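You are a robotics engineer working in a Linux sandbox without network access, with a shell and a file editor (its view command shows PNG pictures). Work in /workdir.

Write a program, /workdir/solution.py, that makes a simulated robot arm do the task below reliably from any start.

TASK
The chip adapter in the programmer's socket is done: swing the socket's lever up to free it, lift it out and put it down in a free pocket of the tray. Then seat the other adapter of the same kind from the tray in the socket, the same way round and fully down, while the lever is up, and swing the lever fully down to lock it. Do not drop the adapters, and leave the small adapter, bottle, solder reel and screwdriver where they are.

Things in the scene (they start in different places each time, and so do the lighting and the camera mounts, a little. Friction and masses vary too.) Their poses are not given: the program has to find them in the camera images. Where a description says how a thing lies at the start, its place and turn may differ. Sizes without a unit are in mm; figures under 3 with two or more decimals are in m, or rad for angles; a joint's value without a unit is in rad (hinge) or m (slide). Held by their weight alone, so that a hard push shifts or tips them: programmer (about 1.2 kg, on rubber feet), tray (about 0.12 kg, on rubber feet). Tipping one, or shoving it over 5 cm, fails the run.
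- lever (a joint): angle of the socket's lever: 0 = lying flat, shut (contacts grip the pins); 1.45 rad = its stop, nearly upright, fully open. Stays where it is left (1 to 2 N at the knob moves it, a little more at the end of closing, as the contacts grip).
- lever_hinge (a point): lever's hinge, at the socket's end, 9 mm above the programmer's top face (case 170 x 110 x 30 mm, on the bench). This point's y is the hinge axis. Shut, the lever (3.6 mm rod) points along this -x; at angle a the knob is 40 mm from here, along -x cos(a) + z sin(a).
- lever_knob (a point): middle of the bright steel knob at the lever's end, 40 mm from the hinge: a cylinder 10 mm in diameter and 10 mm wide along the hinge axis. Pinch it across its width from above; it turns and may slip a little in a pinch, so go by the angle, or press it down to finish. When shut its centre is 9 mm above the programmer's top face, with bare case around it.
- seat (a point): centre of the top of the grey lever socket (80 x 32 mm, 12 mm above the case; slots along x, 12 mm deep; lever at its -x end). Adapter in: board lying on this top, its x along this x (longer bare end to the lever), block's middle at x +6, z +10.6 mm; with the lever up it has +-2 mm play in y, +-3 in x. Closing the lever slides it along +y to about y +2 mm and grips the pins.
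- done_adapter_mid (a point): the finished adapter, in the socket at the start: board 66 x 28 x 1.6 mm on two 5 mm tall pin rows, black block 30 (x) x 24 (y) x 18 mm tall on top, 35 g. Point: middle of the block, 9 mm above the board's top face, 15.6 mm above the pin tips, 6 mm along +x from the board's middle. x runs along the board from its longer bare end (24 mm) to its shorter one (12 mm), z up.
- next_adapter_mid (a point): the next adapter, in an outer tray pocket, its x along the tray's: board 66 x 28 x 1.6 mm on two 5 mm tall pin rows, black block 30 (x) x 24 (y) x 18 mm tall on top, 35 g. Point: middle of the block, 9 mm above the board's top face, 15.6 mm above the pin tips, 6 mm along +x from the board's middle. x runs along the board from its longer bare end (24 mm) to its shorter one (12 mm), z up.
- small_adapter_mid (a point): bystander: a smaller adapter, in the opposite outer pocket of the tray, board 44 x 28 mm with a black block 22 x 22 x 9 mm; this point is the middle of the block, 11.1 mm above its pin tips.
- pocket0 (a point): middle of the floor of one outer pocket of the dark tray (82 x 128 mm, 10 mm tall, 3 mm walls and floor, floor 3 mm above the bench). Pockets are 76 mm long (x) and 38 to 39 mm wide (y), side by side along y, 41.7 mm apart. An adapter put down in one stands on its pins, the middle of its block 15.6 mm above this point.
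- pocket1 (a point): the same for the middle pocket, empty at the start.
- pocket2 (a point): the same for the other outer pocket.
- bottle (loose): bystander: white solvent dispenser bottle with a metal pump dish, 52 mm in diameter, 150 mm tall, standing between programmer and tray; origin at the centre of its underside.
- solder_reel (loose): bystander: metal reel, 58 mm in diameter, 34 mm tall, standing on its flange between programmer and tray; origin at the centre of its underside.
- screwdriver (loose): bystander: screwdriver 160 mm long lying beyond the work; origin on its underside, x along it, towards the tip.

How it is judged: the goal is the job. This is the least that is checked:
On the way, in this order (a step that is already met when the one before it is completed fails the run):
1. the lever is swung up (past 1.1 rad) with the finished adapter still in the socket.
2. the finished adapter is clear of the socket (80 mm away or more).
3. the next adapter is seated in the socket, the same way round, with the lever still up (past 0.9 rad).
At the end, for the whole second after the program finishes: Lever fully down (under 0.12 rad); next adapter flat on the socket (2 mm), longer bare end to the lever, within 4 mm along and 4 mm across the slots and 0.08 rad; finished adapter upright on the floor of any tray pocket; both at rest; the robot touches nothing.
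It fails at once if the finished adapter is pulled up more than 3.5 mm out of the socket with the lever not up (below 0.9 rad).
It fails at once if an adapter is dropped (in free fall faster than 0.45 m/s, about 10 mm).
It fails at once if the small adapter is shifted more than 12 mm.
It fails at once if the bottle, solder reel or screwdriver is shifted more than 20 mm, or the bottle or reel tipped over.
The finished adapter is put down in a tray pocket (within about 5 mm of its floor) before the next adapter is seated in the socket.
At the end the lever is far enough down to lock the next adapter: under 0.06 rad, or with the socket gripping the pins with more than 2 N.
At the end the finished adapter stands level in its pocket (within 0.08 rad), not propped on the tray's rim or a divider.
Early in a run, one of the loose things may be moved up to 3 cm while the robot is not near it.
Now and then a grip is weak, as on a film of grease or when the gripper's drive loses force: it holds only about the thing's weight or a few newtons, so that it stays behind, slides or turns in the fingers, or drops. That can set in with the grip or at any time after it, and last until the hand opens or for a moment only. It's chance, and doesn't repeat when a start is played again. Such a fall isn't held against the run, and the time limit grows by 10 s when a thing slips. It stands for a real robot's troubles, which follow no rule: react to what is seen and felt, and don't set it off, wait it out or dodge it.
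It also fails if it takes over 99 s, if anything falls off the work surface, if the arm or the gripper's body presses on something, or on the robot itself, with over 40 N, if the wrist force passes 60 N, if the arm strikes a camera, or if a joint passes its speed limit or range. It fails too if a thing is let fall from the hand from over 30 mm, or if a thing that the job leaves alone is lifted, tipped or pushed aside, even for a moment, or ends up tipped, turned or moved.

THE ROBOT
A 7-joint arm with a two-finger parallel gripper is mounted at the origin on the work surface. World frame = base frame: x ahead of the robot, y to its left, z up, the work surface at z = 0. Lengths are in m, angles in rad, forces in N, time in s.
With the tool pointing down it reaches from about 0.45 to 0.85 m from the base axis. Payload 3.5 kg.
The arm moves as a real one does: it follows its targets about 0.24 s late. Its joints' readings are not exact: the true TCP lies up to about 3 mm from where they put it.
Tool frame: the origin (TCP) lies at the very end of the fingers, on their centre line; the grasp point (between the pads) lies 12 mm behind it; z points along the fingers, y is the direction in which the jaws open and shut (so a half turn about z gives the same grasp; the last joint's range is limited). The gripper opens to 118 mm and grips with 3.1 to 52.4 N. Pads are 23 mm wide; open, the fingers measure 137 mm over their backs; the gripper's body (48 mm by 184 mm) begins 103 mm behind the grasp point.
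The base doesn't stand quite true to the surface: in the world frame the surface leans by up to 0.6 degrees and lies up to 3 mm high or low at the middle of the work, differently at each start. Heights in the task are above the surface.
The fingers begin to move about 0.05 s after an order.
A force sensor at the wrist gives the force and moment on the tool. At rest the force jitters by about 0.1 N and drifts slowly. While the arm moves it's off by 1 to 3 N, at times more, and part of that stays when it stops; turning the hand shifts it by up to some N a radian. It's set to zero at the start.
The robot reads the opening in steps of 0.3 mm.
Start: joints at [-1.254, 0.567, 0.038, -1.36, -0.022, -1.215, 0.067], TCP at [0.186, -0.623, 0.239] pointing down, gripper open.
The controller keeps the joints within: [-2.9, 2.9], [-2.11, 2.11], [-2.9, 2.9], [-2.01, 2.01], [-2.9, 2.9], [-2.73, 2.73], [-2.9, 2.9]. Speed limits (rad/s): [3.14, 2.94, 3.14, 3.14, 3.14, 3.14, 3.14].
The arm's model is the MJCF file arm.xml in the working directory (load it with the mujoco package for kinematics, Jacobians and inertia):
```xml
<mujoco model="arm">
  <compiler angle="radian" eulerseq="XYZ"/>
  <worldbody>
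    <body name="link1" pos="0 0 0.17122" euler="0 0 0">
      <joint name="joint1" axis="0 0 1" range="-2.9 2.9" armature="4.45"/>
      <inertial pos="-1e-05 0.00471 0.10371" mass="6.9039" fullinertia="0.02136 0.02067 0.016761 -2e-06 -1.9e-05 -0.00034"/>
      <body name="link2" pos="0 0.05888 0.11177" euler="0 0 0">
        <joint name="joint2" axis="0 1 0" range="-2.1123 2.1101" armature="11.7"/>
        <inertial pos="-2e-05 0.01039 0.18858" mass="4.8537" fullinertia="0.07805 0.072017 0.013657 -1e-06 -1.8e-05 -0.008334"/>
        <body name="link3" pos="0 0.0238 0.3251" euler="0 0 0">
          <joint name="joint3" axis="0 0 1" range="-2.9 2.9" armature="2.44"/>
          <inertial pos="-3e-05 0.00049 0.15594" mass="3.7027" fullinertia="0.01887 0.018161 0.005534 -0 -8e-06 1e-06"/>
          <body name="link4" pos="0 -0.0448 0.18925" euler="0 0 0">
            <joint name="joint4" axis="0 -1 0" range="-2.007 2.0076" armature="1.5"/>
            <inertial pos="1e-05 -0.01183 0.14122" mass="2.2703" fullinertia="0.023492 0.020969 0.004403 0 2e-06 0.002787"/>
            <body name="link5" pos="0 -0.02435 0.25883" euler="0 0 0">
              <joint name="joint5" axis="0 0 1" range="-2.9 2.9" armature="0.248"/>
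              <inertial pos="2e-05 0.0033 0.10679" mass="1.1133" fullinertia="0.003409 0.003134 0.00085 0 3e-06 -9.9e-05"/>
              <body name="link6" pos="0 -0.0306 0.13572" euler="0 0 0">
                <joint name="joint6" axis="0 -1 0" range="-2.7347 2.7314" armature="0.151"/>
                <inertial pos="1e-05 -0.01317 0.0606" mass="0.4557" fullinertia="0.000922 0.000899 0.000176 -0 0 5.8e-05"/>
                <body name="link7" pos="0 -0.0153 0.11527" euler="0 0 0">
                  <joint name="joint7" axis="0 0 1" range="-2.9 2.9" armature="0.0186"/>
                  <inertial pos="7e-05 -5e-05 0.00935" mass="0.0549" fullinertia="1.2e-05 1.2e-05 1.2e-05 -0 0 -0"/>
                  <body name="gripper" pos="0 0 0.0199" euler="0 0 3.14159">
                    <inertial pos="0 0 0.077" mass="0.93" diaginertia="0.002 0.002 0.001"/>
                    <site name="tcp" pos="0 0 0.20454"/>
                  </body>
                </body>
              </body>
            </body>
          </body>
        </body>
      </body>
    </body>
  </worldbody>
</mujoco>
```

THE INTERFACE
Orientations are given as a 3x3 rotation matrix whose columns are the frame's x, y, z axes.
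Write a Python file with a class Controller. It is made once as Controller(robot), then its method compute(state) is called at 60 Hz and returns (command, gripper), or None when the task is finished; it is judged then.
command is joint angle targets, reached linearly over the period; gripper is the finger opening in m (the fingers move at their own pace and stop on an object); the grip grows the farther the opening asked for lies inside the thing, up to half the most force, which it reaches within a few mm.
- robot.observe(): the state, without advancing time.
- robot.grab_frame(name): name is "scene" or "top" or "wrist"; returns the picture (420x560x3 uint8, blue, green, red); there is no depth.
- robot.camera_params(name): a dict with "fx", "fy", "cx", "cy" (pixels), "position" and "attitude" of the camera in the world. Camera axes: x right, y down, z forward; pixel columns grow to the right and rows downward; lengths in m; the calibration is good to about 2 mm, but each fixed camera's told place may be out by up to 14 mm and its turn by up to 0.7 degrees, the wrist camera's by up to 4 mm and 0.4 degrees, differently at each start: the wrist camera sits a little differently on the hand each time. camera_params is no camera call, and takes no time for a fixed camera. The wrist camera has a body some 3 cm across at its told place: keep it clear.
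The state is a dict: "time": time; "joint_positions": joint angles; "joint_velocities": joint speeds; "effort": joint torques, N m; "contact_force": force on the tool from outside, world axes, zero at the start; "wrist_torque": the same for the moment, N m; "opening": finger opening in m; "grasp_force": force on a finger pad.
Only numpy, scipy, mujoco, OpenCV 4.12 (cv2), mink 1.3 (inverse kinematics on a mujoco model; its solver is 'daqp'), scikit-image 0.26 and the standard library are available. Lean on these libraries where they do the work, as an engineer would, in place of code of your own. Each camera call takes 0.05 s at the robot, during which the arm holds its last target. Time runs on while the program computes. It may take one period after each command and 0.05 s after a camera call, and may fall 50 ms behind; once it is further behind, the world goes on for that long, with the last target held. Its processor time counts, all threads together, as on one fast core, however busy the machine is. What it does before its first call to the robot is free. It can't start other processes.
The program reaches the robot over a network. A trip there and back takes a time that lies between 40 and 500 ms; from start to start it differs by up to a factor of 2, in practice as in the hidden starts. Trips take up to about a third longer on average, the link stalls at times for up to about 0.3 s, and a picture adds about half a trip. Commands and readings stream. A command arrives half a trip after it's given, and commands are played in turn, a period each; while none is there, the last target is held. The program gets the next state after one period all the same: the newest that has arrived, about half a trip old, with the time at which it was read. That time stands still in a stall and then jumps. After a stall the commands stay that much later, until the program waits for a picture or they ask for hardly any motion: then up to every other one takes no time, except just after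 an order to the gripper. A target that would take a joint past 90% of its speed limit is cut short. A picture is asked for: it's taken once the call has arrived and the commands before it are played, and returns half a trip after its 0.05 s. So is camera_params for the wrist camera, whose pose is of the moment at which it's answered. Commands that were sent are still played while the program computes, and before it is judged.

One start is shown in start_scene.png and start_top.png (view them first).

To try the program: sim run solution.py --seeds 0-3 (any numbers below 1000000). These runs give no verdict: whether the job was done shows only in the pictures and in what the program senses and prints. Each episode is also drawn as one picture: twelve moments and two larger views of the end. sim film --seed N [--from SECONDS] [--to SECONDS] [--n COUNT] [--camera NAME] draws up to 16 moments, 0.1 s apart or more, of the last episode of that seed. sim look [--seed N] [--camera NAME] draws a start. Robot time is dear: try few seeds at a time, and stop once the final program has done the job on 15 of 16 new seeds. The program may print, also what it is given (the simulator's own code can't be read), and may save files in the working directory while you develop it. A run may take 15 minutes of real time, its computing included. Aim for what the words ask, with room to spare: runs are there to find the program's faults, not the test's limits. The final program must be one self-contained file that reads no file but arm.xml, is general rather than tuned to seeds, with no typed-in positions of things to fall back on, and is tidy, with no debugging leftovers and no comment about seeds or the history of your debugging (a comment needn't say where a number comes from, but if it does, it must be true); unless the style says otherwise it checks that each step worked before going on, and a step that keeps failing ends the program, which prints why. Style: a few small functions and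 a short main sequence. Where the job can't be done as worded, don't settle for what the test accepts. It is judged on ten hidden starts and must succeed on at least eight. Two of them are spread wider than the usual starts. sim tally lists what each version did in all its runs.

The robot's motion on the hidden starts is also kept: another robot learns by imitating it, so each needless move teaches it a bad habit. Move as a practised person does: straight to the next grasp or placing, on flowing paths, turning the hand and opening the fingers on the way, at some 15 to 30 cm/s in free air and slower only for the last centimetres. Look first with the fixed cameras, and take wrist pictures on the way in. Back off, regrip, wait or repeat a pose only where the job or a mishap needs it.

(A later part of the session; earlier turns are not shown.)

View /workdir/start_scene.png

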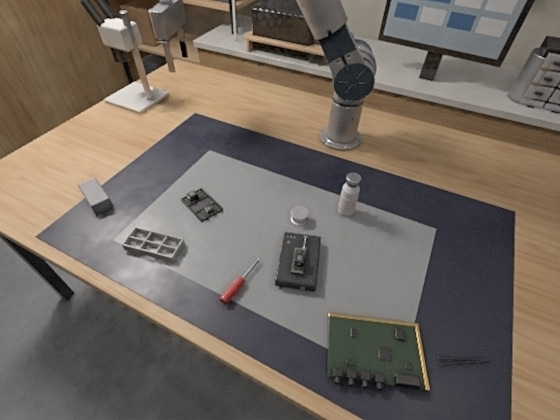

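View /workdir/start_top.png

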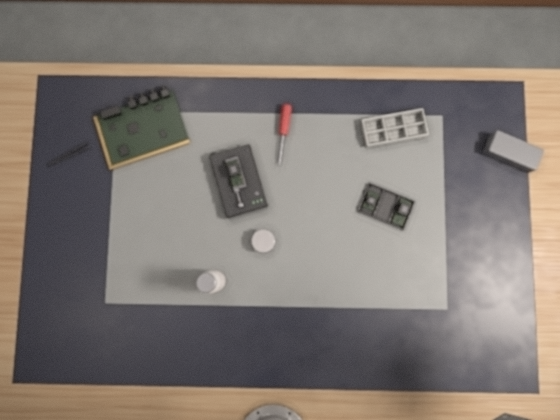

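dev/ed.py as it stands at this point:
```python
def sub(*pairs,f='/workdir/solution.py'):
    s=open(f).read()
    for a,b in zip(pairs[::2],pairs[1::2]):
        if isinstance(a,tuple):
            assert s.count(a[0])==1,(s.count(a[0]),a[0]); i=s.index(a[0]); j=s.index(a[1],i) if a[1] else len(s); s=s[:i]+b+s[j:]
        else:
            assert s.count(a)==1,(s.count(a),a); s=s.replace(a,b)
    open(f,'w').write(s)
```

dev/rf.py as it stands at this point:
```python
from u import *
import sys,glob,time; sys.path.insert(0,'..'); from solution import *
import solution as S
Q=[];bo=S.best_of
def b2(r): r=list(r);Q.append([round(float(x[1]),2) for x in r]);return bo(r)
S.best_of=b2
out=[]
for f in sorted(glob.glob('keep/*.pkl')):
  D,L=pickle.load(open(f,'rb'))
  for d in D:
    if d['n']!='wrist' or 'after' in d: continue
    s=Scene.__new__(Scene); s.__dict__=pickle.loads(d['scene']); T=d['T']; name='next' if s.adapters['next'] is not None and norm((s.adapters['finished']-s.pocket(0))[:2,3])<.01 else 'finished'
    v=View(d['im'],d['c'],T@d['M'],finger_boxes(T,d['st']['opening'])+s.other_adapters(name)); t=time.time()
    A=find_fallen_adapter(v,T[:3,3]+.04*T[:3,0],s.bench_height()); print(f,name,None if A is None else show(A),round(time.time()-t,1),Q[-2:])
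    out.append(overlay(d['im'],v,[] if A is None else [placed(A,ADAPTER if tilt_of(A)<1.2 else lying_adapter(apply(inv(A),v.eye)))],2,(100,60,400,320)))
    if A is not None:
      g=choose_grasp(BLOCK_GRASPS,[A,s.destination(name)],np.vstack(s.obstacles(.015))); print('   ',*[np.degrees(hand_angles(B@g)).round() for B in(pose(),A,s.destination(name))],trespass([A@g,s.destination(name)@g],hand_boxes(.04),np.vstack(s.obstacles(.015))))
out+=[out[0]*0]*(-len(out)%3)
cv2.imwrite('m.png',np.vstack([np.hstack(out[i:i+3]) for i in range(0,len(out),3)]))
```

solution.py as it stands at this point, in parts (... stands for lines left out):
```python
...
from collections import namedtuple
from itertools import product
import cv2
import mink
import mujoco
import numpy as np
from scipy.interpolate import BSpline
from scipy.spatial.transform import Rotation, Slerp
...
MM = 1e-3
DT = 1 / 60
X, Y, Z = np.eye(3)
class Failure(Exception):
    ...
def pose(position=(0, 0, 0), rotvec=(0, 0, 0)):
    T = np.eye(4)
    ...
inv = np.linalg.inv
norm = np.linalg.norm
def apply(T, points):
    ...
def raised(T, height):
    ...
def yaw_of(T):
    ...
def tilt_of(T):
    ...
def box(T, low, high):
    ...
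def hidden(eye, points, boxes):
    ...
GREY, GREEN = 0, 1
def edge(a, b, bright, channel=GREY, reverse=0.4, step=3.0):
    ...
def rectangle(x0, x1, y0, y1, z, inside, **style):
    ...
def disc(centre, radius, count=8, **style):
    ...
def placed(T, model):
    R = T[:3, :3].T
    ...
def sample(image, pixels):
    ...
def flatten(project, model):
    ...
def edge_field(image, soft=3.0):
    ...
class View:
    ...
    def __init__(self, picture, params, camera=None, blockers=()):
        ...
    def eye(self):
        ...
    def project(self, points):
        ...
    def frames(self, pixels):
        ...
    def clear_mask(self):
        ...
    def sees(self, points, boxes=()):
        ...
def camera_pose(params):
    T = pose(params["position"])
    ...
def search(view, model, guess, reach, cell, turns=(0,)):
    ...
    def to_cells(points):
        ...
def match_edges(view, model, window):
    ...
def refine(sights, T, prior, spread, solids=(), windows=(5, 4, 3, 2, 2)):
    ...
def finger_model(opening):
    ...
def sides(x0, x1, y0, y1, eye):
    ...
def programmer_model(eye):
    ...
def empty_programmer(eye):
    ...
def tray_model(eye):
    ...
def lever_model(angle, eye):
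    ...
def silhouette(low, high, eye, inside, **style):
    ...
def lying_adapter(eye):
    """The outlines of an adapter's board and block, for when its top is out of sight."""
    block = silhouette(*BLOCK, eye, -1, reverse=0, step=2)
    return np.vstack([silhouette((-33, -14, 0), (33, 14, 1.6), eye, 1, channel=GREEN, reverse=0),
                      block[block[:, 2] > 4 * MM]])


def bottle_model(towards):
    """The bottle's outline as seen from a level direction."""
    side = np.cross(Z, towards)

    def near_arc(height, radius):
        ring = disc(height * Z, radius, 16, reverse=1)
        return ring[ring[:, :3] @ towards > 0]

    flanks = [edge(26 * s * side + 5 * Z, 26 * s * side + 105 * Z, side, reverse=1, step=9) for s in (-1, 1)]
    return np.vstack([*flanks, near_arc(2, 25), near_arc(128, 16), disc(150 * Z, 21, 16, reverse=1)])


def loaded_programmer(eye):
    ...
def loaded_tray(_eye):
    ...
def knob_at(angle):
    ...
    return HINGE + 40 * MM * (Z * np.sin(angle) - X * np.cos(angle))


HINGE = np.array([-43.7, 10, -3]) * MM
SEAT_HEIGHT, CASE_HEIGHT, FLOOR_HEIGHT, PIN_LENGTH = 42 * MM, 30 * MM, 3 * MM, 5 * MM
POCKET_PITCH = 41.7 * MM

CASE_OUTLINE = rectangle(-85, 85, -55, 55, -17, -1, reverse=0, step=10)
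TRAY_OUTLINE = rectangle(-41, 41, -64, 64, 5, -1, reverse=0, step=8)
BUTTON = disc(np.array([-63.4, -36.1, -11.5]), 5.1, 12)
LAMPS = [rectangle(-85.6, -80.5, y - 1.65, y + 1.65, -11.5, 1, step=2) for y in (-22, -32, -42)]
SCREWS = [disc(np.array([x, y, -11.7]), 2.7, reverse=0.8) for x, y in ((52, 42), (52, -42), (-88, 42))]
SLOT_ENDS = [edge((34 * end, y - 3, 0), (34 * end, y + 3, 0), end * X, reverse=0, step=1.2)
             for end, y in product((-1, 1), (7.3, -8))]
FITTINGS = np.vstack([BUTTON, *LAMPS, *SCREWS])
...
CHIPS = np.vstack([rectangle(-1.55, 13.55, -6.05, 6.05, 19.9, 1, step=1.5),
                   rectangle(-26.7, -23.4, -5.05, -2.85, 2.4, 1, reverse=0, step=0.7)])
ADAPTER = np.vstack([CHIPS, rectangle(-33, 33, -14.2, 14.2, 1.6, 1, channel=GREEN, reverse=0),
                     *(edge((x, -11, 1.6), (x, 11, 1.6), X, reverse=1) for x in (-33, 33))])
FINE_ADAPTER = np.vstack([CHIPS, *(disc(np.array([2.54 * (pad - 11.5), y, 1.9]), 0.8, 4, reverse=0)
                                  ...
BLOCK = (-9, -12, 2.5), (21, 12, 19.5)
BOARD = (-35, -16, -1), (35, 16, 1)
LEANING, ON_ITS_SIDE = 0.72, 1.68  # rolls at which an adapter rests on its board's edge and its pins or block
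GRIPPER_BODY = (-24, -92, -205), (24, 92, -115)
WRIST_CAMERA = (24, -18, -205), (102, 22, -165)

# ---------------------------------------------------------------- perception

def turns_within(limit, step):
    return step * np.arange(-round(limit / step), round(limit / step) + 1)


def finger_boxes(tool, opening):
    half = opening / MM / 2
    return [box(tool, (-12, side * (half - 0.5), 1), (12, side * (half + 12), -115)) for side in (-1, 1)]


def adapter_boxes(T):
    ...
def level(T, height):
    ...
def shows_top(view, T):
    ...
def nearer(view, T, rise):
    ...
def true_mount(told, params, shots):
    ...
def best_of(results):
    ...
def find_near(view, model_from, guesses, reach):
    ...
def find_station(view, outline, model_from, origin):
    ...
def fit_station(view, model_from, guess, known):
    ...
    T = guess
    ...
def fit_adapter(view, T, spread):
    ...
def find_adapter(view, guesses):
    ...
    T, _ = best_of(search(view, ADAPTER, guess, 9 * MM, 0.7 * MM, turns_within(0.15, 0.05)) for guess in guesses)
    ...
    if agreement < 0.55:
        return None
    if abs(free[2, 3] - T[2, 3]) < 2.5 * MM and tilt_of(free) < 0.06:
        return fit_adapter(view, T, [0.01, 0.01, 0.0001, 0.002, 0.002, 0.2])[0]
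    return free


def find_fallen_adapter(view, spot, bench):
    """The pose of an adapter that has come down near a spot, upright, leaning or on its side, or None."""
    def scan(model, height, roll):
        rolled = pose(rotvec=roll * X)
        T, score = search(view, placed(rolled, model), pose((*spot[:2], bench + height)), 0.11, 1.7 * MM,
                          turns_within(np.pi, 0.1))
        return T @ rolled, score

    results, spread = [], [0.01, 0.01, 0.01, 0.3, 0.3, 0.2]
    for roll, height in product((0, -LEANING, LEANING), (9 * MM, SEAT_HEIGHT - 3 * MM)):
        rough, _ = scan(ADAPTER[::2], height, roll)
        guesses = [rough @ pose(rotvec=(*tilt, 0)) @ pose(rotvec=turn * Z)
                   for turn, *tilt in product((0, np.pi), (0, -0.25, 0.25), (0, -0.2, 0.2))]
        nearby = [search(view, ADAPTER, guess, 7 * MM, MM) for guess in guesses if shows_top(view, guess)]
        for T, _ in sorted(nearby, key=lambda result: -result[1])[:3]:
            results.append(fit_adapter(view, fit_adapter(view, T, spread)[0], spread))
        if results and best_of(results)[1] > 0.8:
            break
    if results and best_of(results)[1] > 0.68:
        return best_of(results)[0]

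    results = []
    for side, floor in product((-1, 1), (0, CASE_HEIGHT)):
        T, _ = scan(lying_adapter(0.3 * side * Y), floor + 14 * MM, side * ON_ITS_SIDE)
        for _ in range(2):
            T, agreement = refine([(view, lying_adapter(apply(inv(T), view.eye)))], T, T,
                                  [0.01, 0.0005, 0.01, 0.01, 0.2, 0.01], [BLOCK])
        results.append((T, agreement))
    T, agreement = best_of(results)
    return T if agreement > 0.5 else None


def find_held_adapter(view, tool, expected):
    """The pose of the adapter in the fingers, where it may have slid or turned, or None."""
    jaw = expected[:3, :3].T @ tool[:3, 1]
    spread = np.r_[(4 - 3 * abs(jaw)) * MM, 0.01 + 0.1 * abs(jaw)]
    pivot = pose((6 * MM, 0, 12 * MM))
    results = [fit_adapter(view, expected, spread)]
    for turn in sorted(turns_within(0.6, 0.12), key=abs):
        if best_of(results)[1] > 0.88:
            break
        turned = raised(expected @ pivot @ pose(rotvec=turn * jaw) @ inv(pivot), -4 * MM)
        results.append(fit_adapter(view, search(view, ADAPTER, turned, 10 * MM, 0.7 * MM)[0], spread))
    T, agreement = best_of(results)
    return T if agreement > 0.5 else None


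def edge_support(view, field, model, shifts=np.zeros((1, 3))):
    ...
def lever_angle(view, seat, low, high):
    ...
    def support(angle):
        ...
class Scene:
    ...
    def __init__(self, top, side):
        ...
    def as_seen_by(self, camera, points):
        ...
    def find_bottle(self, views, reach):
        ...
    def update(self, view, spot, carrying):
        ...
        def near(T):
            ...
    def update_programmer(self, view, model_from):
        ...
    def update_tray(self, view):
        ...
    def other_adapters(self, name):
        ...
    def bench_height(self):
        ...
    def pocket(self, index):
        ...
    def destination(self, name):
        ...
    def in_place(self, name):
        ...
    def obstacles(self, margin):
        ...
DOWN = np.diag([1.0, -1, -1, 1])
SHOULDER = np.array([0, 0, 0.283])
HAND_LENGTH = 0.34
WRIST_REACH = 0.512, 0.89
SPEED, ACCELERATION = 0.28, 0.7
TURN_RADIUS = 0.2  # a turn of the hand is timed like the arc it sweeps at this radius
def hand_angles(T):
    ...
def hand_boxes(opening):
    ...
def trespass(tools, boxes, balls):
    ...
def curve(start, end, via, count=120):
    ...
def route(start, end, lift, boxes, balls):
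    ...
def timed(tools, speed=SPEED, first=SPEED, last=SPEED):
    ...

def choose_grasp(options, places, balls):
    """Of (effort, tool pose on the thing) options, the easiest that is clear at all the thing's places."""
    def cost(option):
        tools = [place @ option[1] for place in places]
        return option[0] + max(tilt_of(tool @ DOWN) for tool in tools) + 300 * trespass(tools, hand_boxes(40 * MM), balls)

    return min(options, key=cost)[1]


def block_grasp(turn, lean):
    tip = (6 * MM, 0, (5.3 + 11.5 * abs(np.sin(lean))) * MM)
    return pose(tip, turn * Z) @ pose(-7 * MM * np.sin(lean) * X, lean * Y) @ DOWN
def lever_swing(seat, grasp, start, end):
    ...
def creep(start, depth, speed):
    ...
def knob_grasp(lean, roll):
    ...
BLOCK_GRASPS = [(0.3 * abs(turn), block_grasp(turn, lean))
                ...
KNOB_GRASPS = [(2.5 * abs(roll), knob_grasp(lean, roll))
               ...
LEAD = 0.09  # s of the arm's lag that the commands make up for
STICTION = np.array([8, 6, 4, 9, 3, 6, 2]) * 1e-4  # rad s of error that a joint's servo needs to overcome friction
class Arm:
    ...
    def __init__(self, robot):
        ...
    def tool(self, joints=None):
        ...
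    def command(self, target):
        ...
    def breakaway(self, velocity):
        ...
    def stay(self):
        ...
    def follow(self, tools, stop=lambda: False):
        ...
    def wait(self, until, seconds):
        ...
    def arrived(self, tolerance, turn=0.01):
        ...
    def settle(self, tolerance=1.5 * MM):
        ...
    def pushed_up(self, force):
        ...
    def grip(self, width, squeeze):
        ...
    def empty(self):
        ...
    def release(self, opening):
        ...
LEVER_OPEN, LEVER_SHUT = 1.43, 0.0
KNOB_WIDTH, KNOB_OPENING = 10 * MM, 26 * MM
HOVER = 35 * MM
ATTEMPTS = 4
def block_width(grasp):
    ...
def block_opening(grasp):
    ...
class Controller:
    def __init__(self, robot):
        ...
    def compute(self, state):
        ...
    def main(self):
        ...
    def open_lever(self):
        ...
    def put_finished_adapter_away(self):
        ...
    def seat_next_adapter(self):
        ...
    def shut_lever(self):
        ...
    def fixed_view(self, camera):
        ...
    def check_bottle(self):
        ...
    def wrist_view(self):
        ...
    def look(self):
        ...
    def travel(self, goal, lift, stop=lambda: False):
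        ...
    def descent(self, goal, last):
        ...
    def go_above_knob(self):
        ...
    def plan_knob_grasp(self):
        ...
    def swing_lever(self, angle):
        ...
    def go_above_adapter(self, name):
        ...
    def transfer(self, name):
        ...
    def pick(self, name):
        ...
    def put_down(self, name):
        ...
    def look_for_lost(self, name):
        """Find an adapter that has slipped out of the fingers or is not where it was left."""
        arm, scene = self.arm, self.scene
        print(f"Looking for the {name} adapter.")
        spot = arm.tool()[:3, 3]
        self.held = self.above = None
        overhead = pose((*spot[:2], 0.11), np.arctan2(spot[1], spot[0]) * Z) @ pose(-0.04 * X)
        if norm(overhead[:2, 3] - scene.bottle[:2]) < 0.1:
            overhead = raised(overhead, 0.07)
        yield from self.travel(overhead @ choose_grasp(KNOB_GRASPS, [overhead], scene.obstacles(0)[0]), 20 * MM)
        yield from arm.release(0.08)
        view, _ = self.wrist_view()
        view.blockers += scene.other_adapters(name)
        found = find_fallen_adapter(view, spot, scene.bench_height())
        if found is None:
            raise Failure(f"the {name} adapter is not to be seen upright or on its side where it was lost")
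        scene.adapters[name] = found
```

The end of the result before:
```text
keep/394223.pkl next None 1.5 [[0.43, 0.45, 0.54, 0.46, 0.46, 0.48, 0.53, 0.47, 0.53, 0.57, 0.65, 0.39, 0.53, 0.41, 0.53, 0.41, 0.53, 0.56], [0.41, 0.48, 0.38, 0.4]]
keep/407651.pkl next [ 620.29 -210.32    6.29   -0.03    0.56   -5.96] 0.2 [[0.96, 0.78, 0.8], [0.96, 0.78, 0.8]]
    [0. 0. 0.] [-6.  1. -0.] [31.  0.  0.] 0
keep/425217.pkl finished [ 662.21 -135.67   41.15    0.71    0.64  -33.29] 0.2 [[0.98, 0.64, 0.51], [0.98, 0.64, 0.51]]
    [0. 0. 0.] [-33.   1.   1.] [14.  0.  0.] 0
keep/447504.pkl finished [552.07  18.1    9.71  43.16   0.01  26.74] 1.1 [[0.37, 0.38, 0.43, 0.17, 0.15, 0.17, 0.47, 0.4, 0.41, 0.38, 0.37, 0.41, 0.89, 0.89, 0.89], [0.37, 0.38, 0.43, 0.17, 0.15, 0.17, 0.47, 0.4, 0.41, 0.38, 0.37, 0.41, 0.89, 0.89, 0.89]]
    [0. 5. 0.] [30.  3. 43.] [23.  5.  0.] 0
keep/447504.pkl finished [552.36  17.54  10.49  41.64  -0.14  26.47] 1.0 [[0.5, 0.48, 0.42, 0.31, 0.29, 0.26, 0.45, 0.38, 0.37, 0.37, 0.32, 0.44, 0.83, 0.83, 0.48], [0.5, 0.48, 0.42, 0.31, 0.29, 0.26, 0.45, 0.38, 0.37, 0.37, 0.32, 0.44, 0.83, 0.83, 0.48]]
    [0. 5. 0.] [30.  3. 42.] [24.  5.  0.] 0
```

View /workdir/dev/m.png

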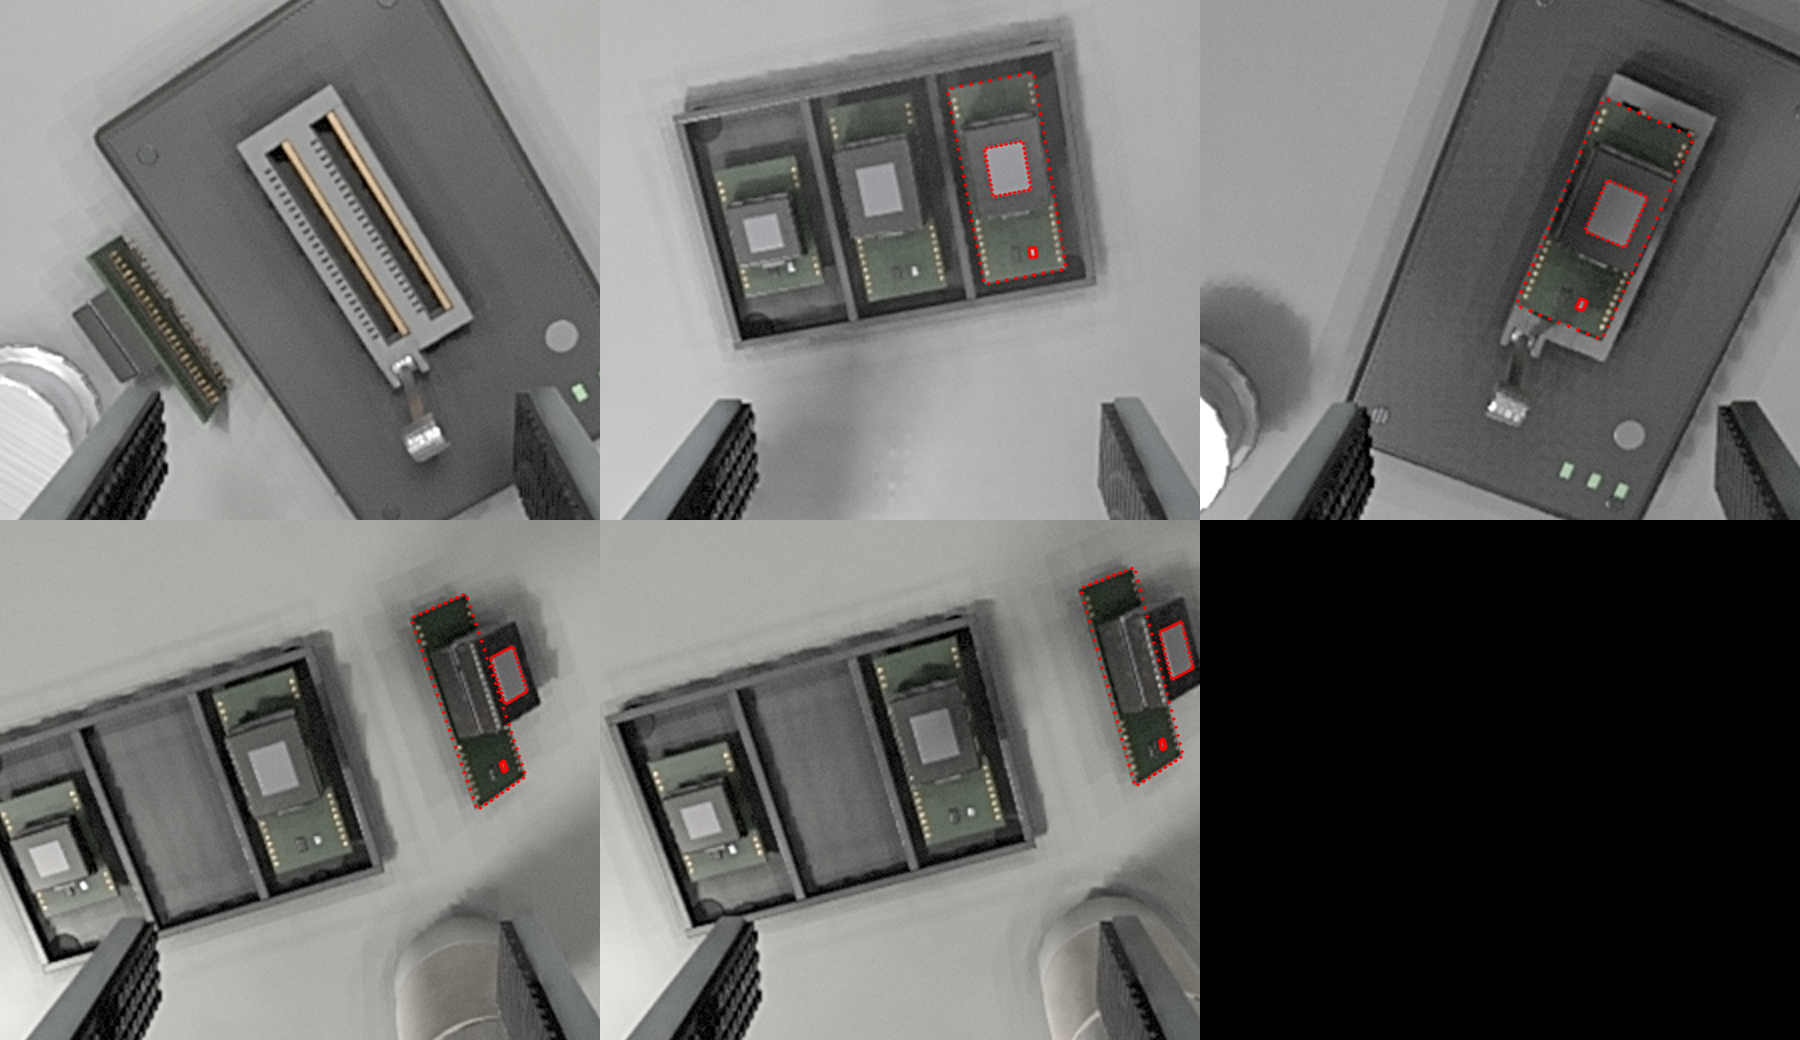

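```bash
cd /workdir/dev; python - <<'E'
from ed import sub
sub('''side, floor in product((-1, 1), (0, CASE_HEIGHT)):
        T, _ = scan(lying_adapter(0.3 * side * Y),''','''side, floor, aside in product((-1, 1), (0, CASE_HEIGHT), (-0.1, 0.1)):
        T, _ = scan(lying_adapter(0.3 * side * Y + aside * Z),''',
'0.2, 0.01], [BLOCK])','0.2, 0.01])',
('    block = silhouette','def bottle_model'),'''    board = (-33, -14, 0), (33, 14, 1.6)
    block = silhouette(*BLOCK, eye, -1, reverse=0, step=1.5)
    model = np.vstack([silhouette(*board, eye, 1, channel=GREEN, reverse=0),
                       silhouette(*board, eye, -1, reverse=0, step=5), block[block[:, 2] > 4 * MM]])
    solids = [box(np.eye(4), np.add(low, 0.5), np.subtract(high, 0.5)) for low, high in (board, BLOCK)]
    return model[~hidden(eye, model[:, :3], solids)]


''',
'> 0.68:','> 0.75:',
('        return option[0] + max(','    return min(options'),'''        lean = max(tilt_of(tool @ DOWN) for tool in tools)
        jaws_aslant = max(abs(tool[2, 1]) for tool in tools) > 0.2
        return option[0] + lean + 20 * jaws_aslant + 300 * trespass(tools, hand_boxes(40 * MM), balls)

''')
E
OMP_NUM_THREADS=1 python rf.py | cut -c1-260
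```

View /workdir/dev/m.png

```text
keep/394223.pkl next [629.34 -47.48  45.88 -95.49  -0.25  21.92] 2.2 [[0.43, 0.45, 0.54, 0.46, 0.46, 0.48, 0.53, 0.47, 0.53, 0.57, 0.65, 0.39, 0.53, 0.41, 0.53, 0.41, 0.53, 0.56], [0.46, 0.31, 0.51, 0.31, 0.47, 0.37, 0.4, 0.29]]
    [ 90. -46.   0.] [112.  50.  -0.] [113. -46.   0.] 0
keep/407651.pkl next [ 620.29 -210.32    6.29   -0.03    0.56   -5.96] 0.2 [[0.96, 0.78, 0.8], [0.96, 0.78, 0.8]]
    [0. 0. 0.] [-6.  1. -0.] [31.  0.  0.] 0
keep/425217.pkl finished [ 662.21 -135.67   41.15    0.71    0.64  -33.29] 0.2 [[0.98, 0.64, 0.51], [0.98, 0.64, 0.51]]
    [0. 0. 0.] [-33.   1.   1.] [14.  0.  0.] 0
keep/447504.pkl finished [552.07  18.1    9.71  43.16   0.01  26.74] 1.1 [[0.37, 0.38, 0.43, 0.17, 0.15, 0.17, 0.47, 0.4, 0.41, 0.38, 0.37, 0.41, 0.89, 0.89, 0.89], [0.37, 0.38, 0.43, 0.17, 0.15, 0.17, 0.47, 0.4, 0.41, 0.38, 0.37, 0.41, 0.89, 0.89, 0.89]]
    [-90. -23.   0.] [-63.  20.  -0.] [-67. -23.   0.] 0
keep/447504.pkl finished [552.36  17.54  10.49  41.64  -0.14  26.47] 1.1 [[0.5, 0.48, 0.42, 0.31, 0.29, 0.26, 0.45, 0.38, 0.37, 0.37, 0.32, 0.44, 0.83, 0.83, 0.48], [0.5, 0.48, 0.42, 0.31, 0.29, 0.26, 0.45, 0.38, 0.37, 0.37, 0.32, 0.44, 0.83, 0.83, 0.48]]
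    [-90. -23.   0.] [-63.  19.   0.] [-66. -23.  -0.] 0
```

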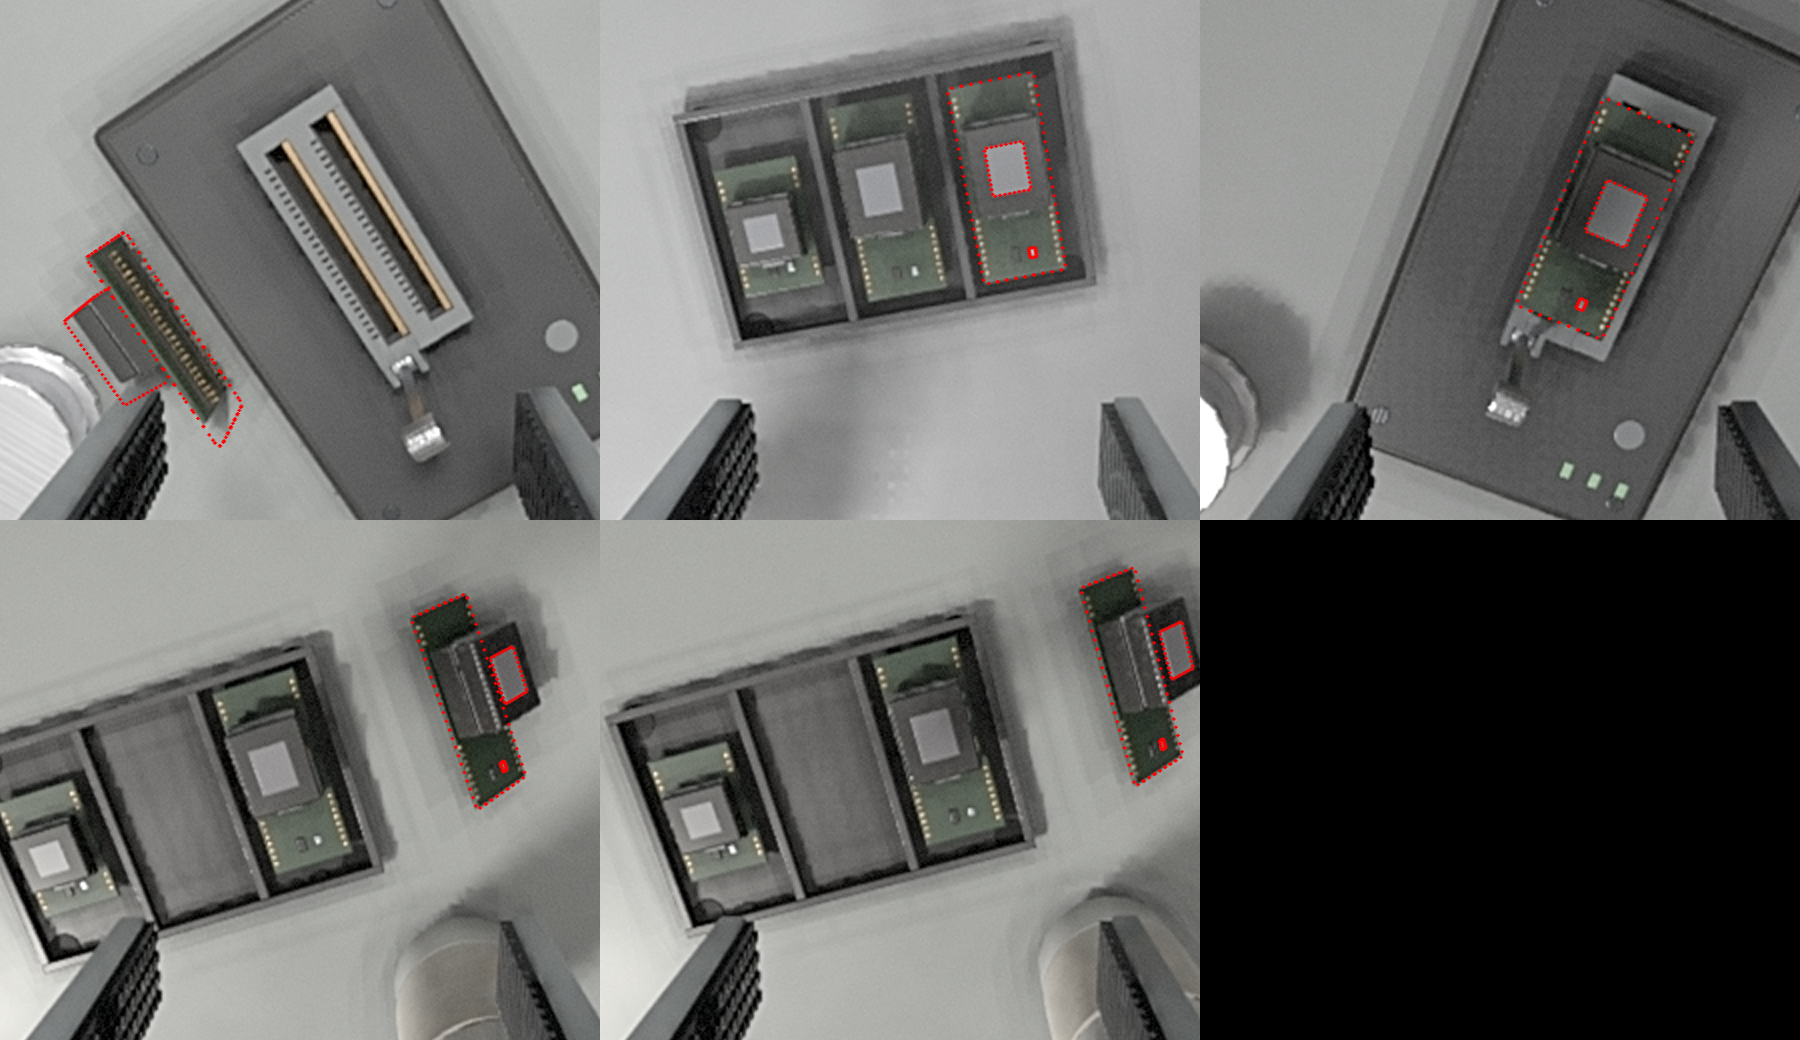

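```bash
cd /workdir/dev; python - <<'E'
from ed import sub
sub(('def find_fallen_adapter','def find_held_adapter'),'''def scan_rolled(view, model, roll, guess, reach, cell, turns):
    """Search in a level plane for a model that is rolled about its x axis."""
    rolled = pose(rotvec=roll * X)
    T, score = search(view, placed(rolled, model), guess, reach, cell, turns)
    return T @ rolled, score


def find_fallen_adapter(view, spot):
    """The pose of an adapter that stands or leans near a spot on the bench, or None."""
    best, spread = (None, 0.75), [0.01, 0.01, 0.01, 0.3, 0.3, 0.2]
    for roll, height in product((0, -LEANING, LEANING), (9 * MM, SEAT_HEIGHT - 3 * MM)):
        rough, _ = scan_rolled(view, ADAPTER[::2], roll, pose(spot + height * Z), 0.12, 1.7 * MM, ALL_TURNS)
        guesses = [rough @ pose(rotvec=(*tilt, 0)) @ pose(rotvec=turn * Z)
                   for turn, *tilt in product((0, np.pi), (0, -0.25, 0.25), (0, -0.2, 0.2))]
        nearby = [search(view, ADAPTER, guess, 7 * MM, MM) for guess in guesses if shows_top(view, guess)]
        for T, _ in sorted(nearby, key=lambda result: -result[1])[:3]:
            best = best_of([best, fit_adapter(view, fit_adapter(view, T, spread)[0], spread)])
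        if best[1] > 0.8:
            break
    return best[0]


def find_lying_adapter(view, spot, seat):
    """The pose of an adapter on its side near a spot, on the bench or the programmer, or None."""
    best = None, 0.5
    for side, aside in product((-1, 1), (-0.1, 0.1)):
        roll, model = side * ON_ITS_SIDE, lying_adapter(0.3 * side * Y + aside * Z)
        T, _ = scan_rolled(view, model, roll, pose(spot + 14 * MM * Z), 0.12, 1.7 * MM, ALL_TURNS)
        if hidden(view.eye, T[None, :3, 3], [box(seat, *CASE)])[0]:
            T = nearer(view, T, CASE_HEIGHT)
        model = lying_adapter(apply(inv(T), view.eye))
        T, _ = scan_rolled(view, model, roll, level(T, T[2, 3]), 12 * MM, 0.7 * MM, turns_within(0.15, 0.03))
        best = best_of([best, refine([(view, model)], T, T, [0.01, 0.0005, 0.01, 0.01, 0.2, 0.01])])
    return best[0]


''',
'def finger_boxes','ALL_TURNS = turns_within(np.pi, 0.1)\n\n\ndef finger_boxes',
'CASE_OUTLINE = ','CASE = (-103, -55, -42), (67, 55, -12)\nCASE_OUTLINE = ',
'''        spot = arm.tool()[:3, 3]
''','''        spot = np.r_[arm.tool()[:2, 3], scene.bench_height()]
''',
'''        found = find_fallen_adapter(view, spot, scene.bench_height())
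''','''        found = find_fallen_adapter(view, spot)
        if found is None:
            found = find_lying_adapter(view, spot, scene.seat)
''')
sub("A=find_fallen_adapter(v,T[:3,3]+.04*T[:3,0],s.bench_height());","sp=np.r_[T[:2,3]+.04*T[:2,0],s.bench_height()];A=find_fallen_adapter(v,sp);A=find_lying_adapter(v,sp,s.seat) if A is None else A;","Q[-2:]","Q[-4:]",f='rf.py')
E
OMP_NUM_THREADS=1 python rf.py | cut -c1-260
```

View /workdir/dev/m.png

```text
keep/394223.pkl next [ 622.99  -33.35   16.35  -95.33    0.16 -157.78] 1.8 [[0.5, 0.42], [0.5, 0.58], [0.58, 0.47], [0.58, 0.31]]
    [ 90. -46.   0.] [-68.  49.   0.] [113. -46.   0.] 0
keep/407651.pkl next [ 620.29 -210.32    6.29   -0.03    0.56   -5.96] 0.3 [[0.96, 0.78], [0.8, 0.82, 0.81, 0.8], [0.8, 0.8, 0.8, 0.8], [0.96, 0.8]]
    [0. 0. 0.] [-6.  1. -0.] [31.  0.  0.] 0
keep/425217.pkl finished [ 662.21 -135.67   41.15    0.71    0.64  -33.29] 0.2 [[0.98, 0.64], [0.44, 0.45, 0.45, 0.43], [0.45, 0.51, 0.44, 0.45], [0.98, 0.51]]
    [0. 0. 0.] [-33.   1.   1.] [14.  0.  0.] 0
keep/447504.pkl finished [552.07  18.1    9.71  43.16   0.01  26.74] 1.1 [[0.89, 0.89], [0.9, 0.49, 0.89, 0.9], [0.89, 0.88, 0.83, 0.89], [0.89, 0.89]]
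    [-90. -23.   0.] [-63.  20.  -0.] [-67. -23.   0.] 0
keep/447504.pkl finished [552.36  17.54  10.49  41.64  -0.14  26.47] 1.1 [[0.83, 0.83], [0.44, 0.48, 0.45, 0.45], [0.47, 0.48, 0.46, 0.46], [0.83, 0.48]]
    [-90. -23.   0.] [-63.  19.   0.] [-66. -23.  -0.] 0
```

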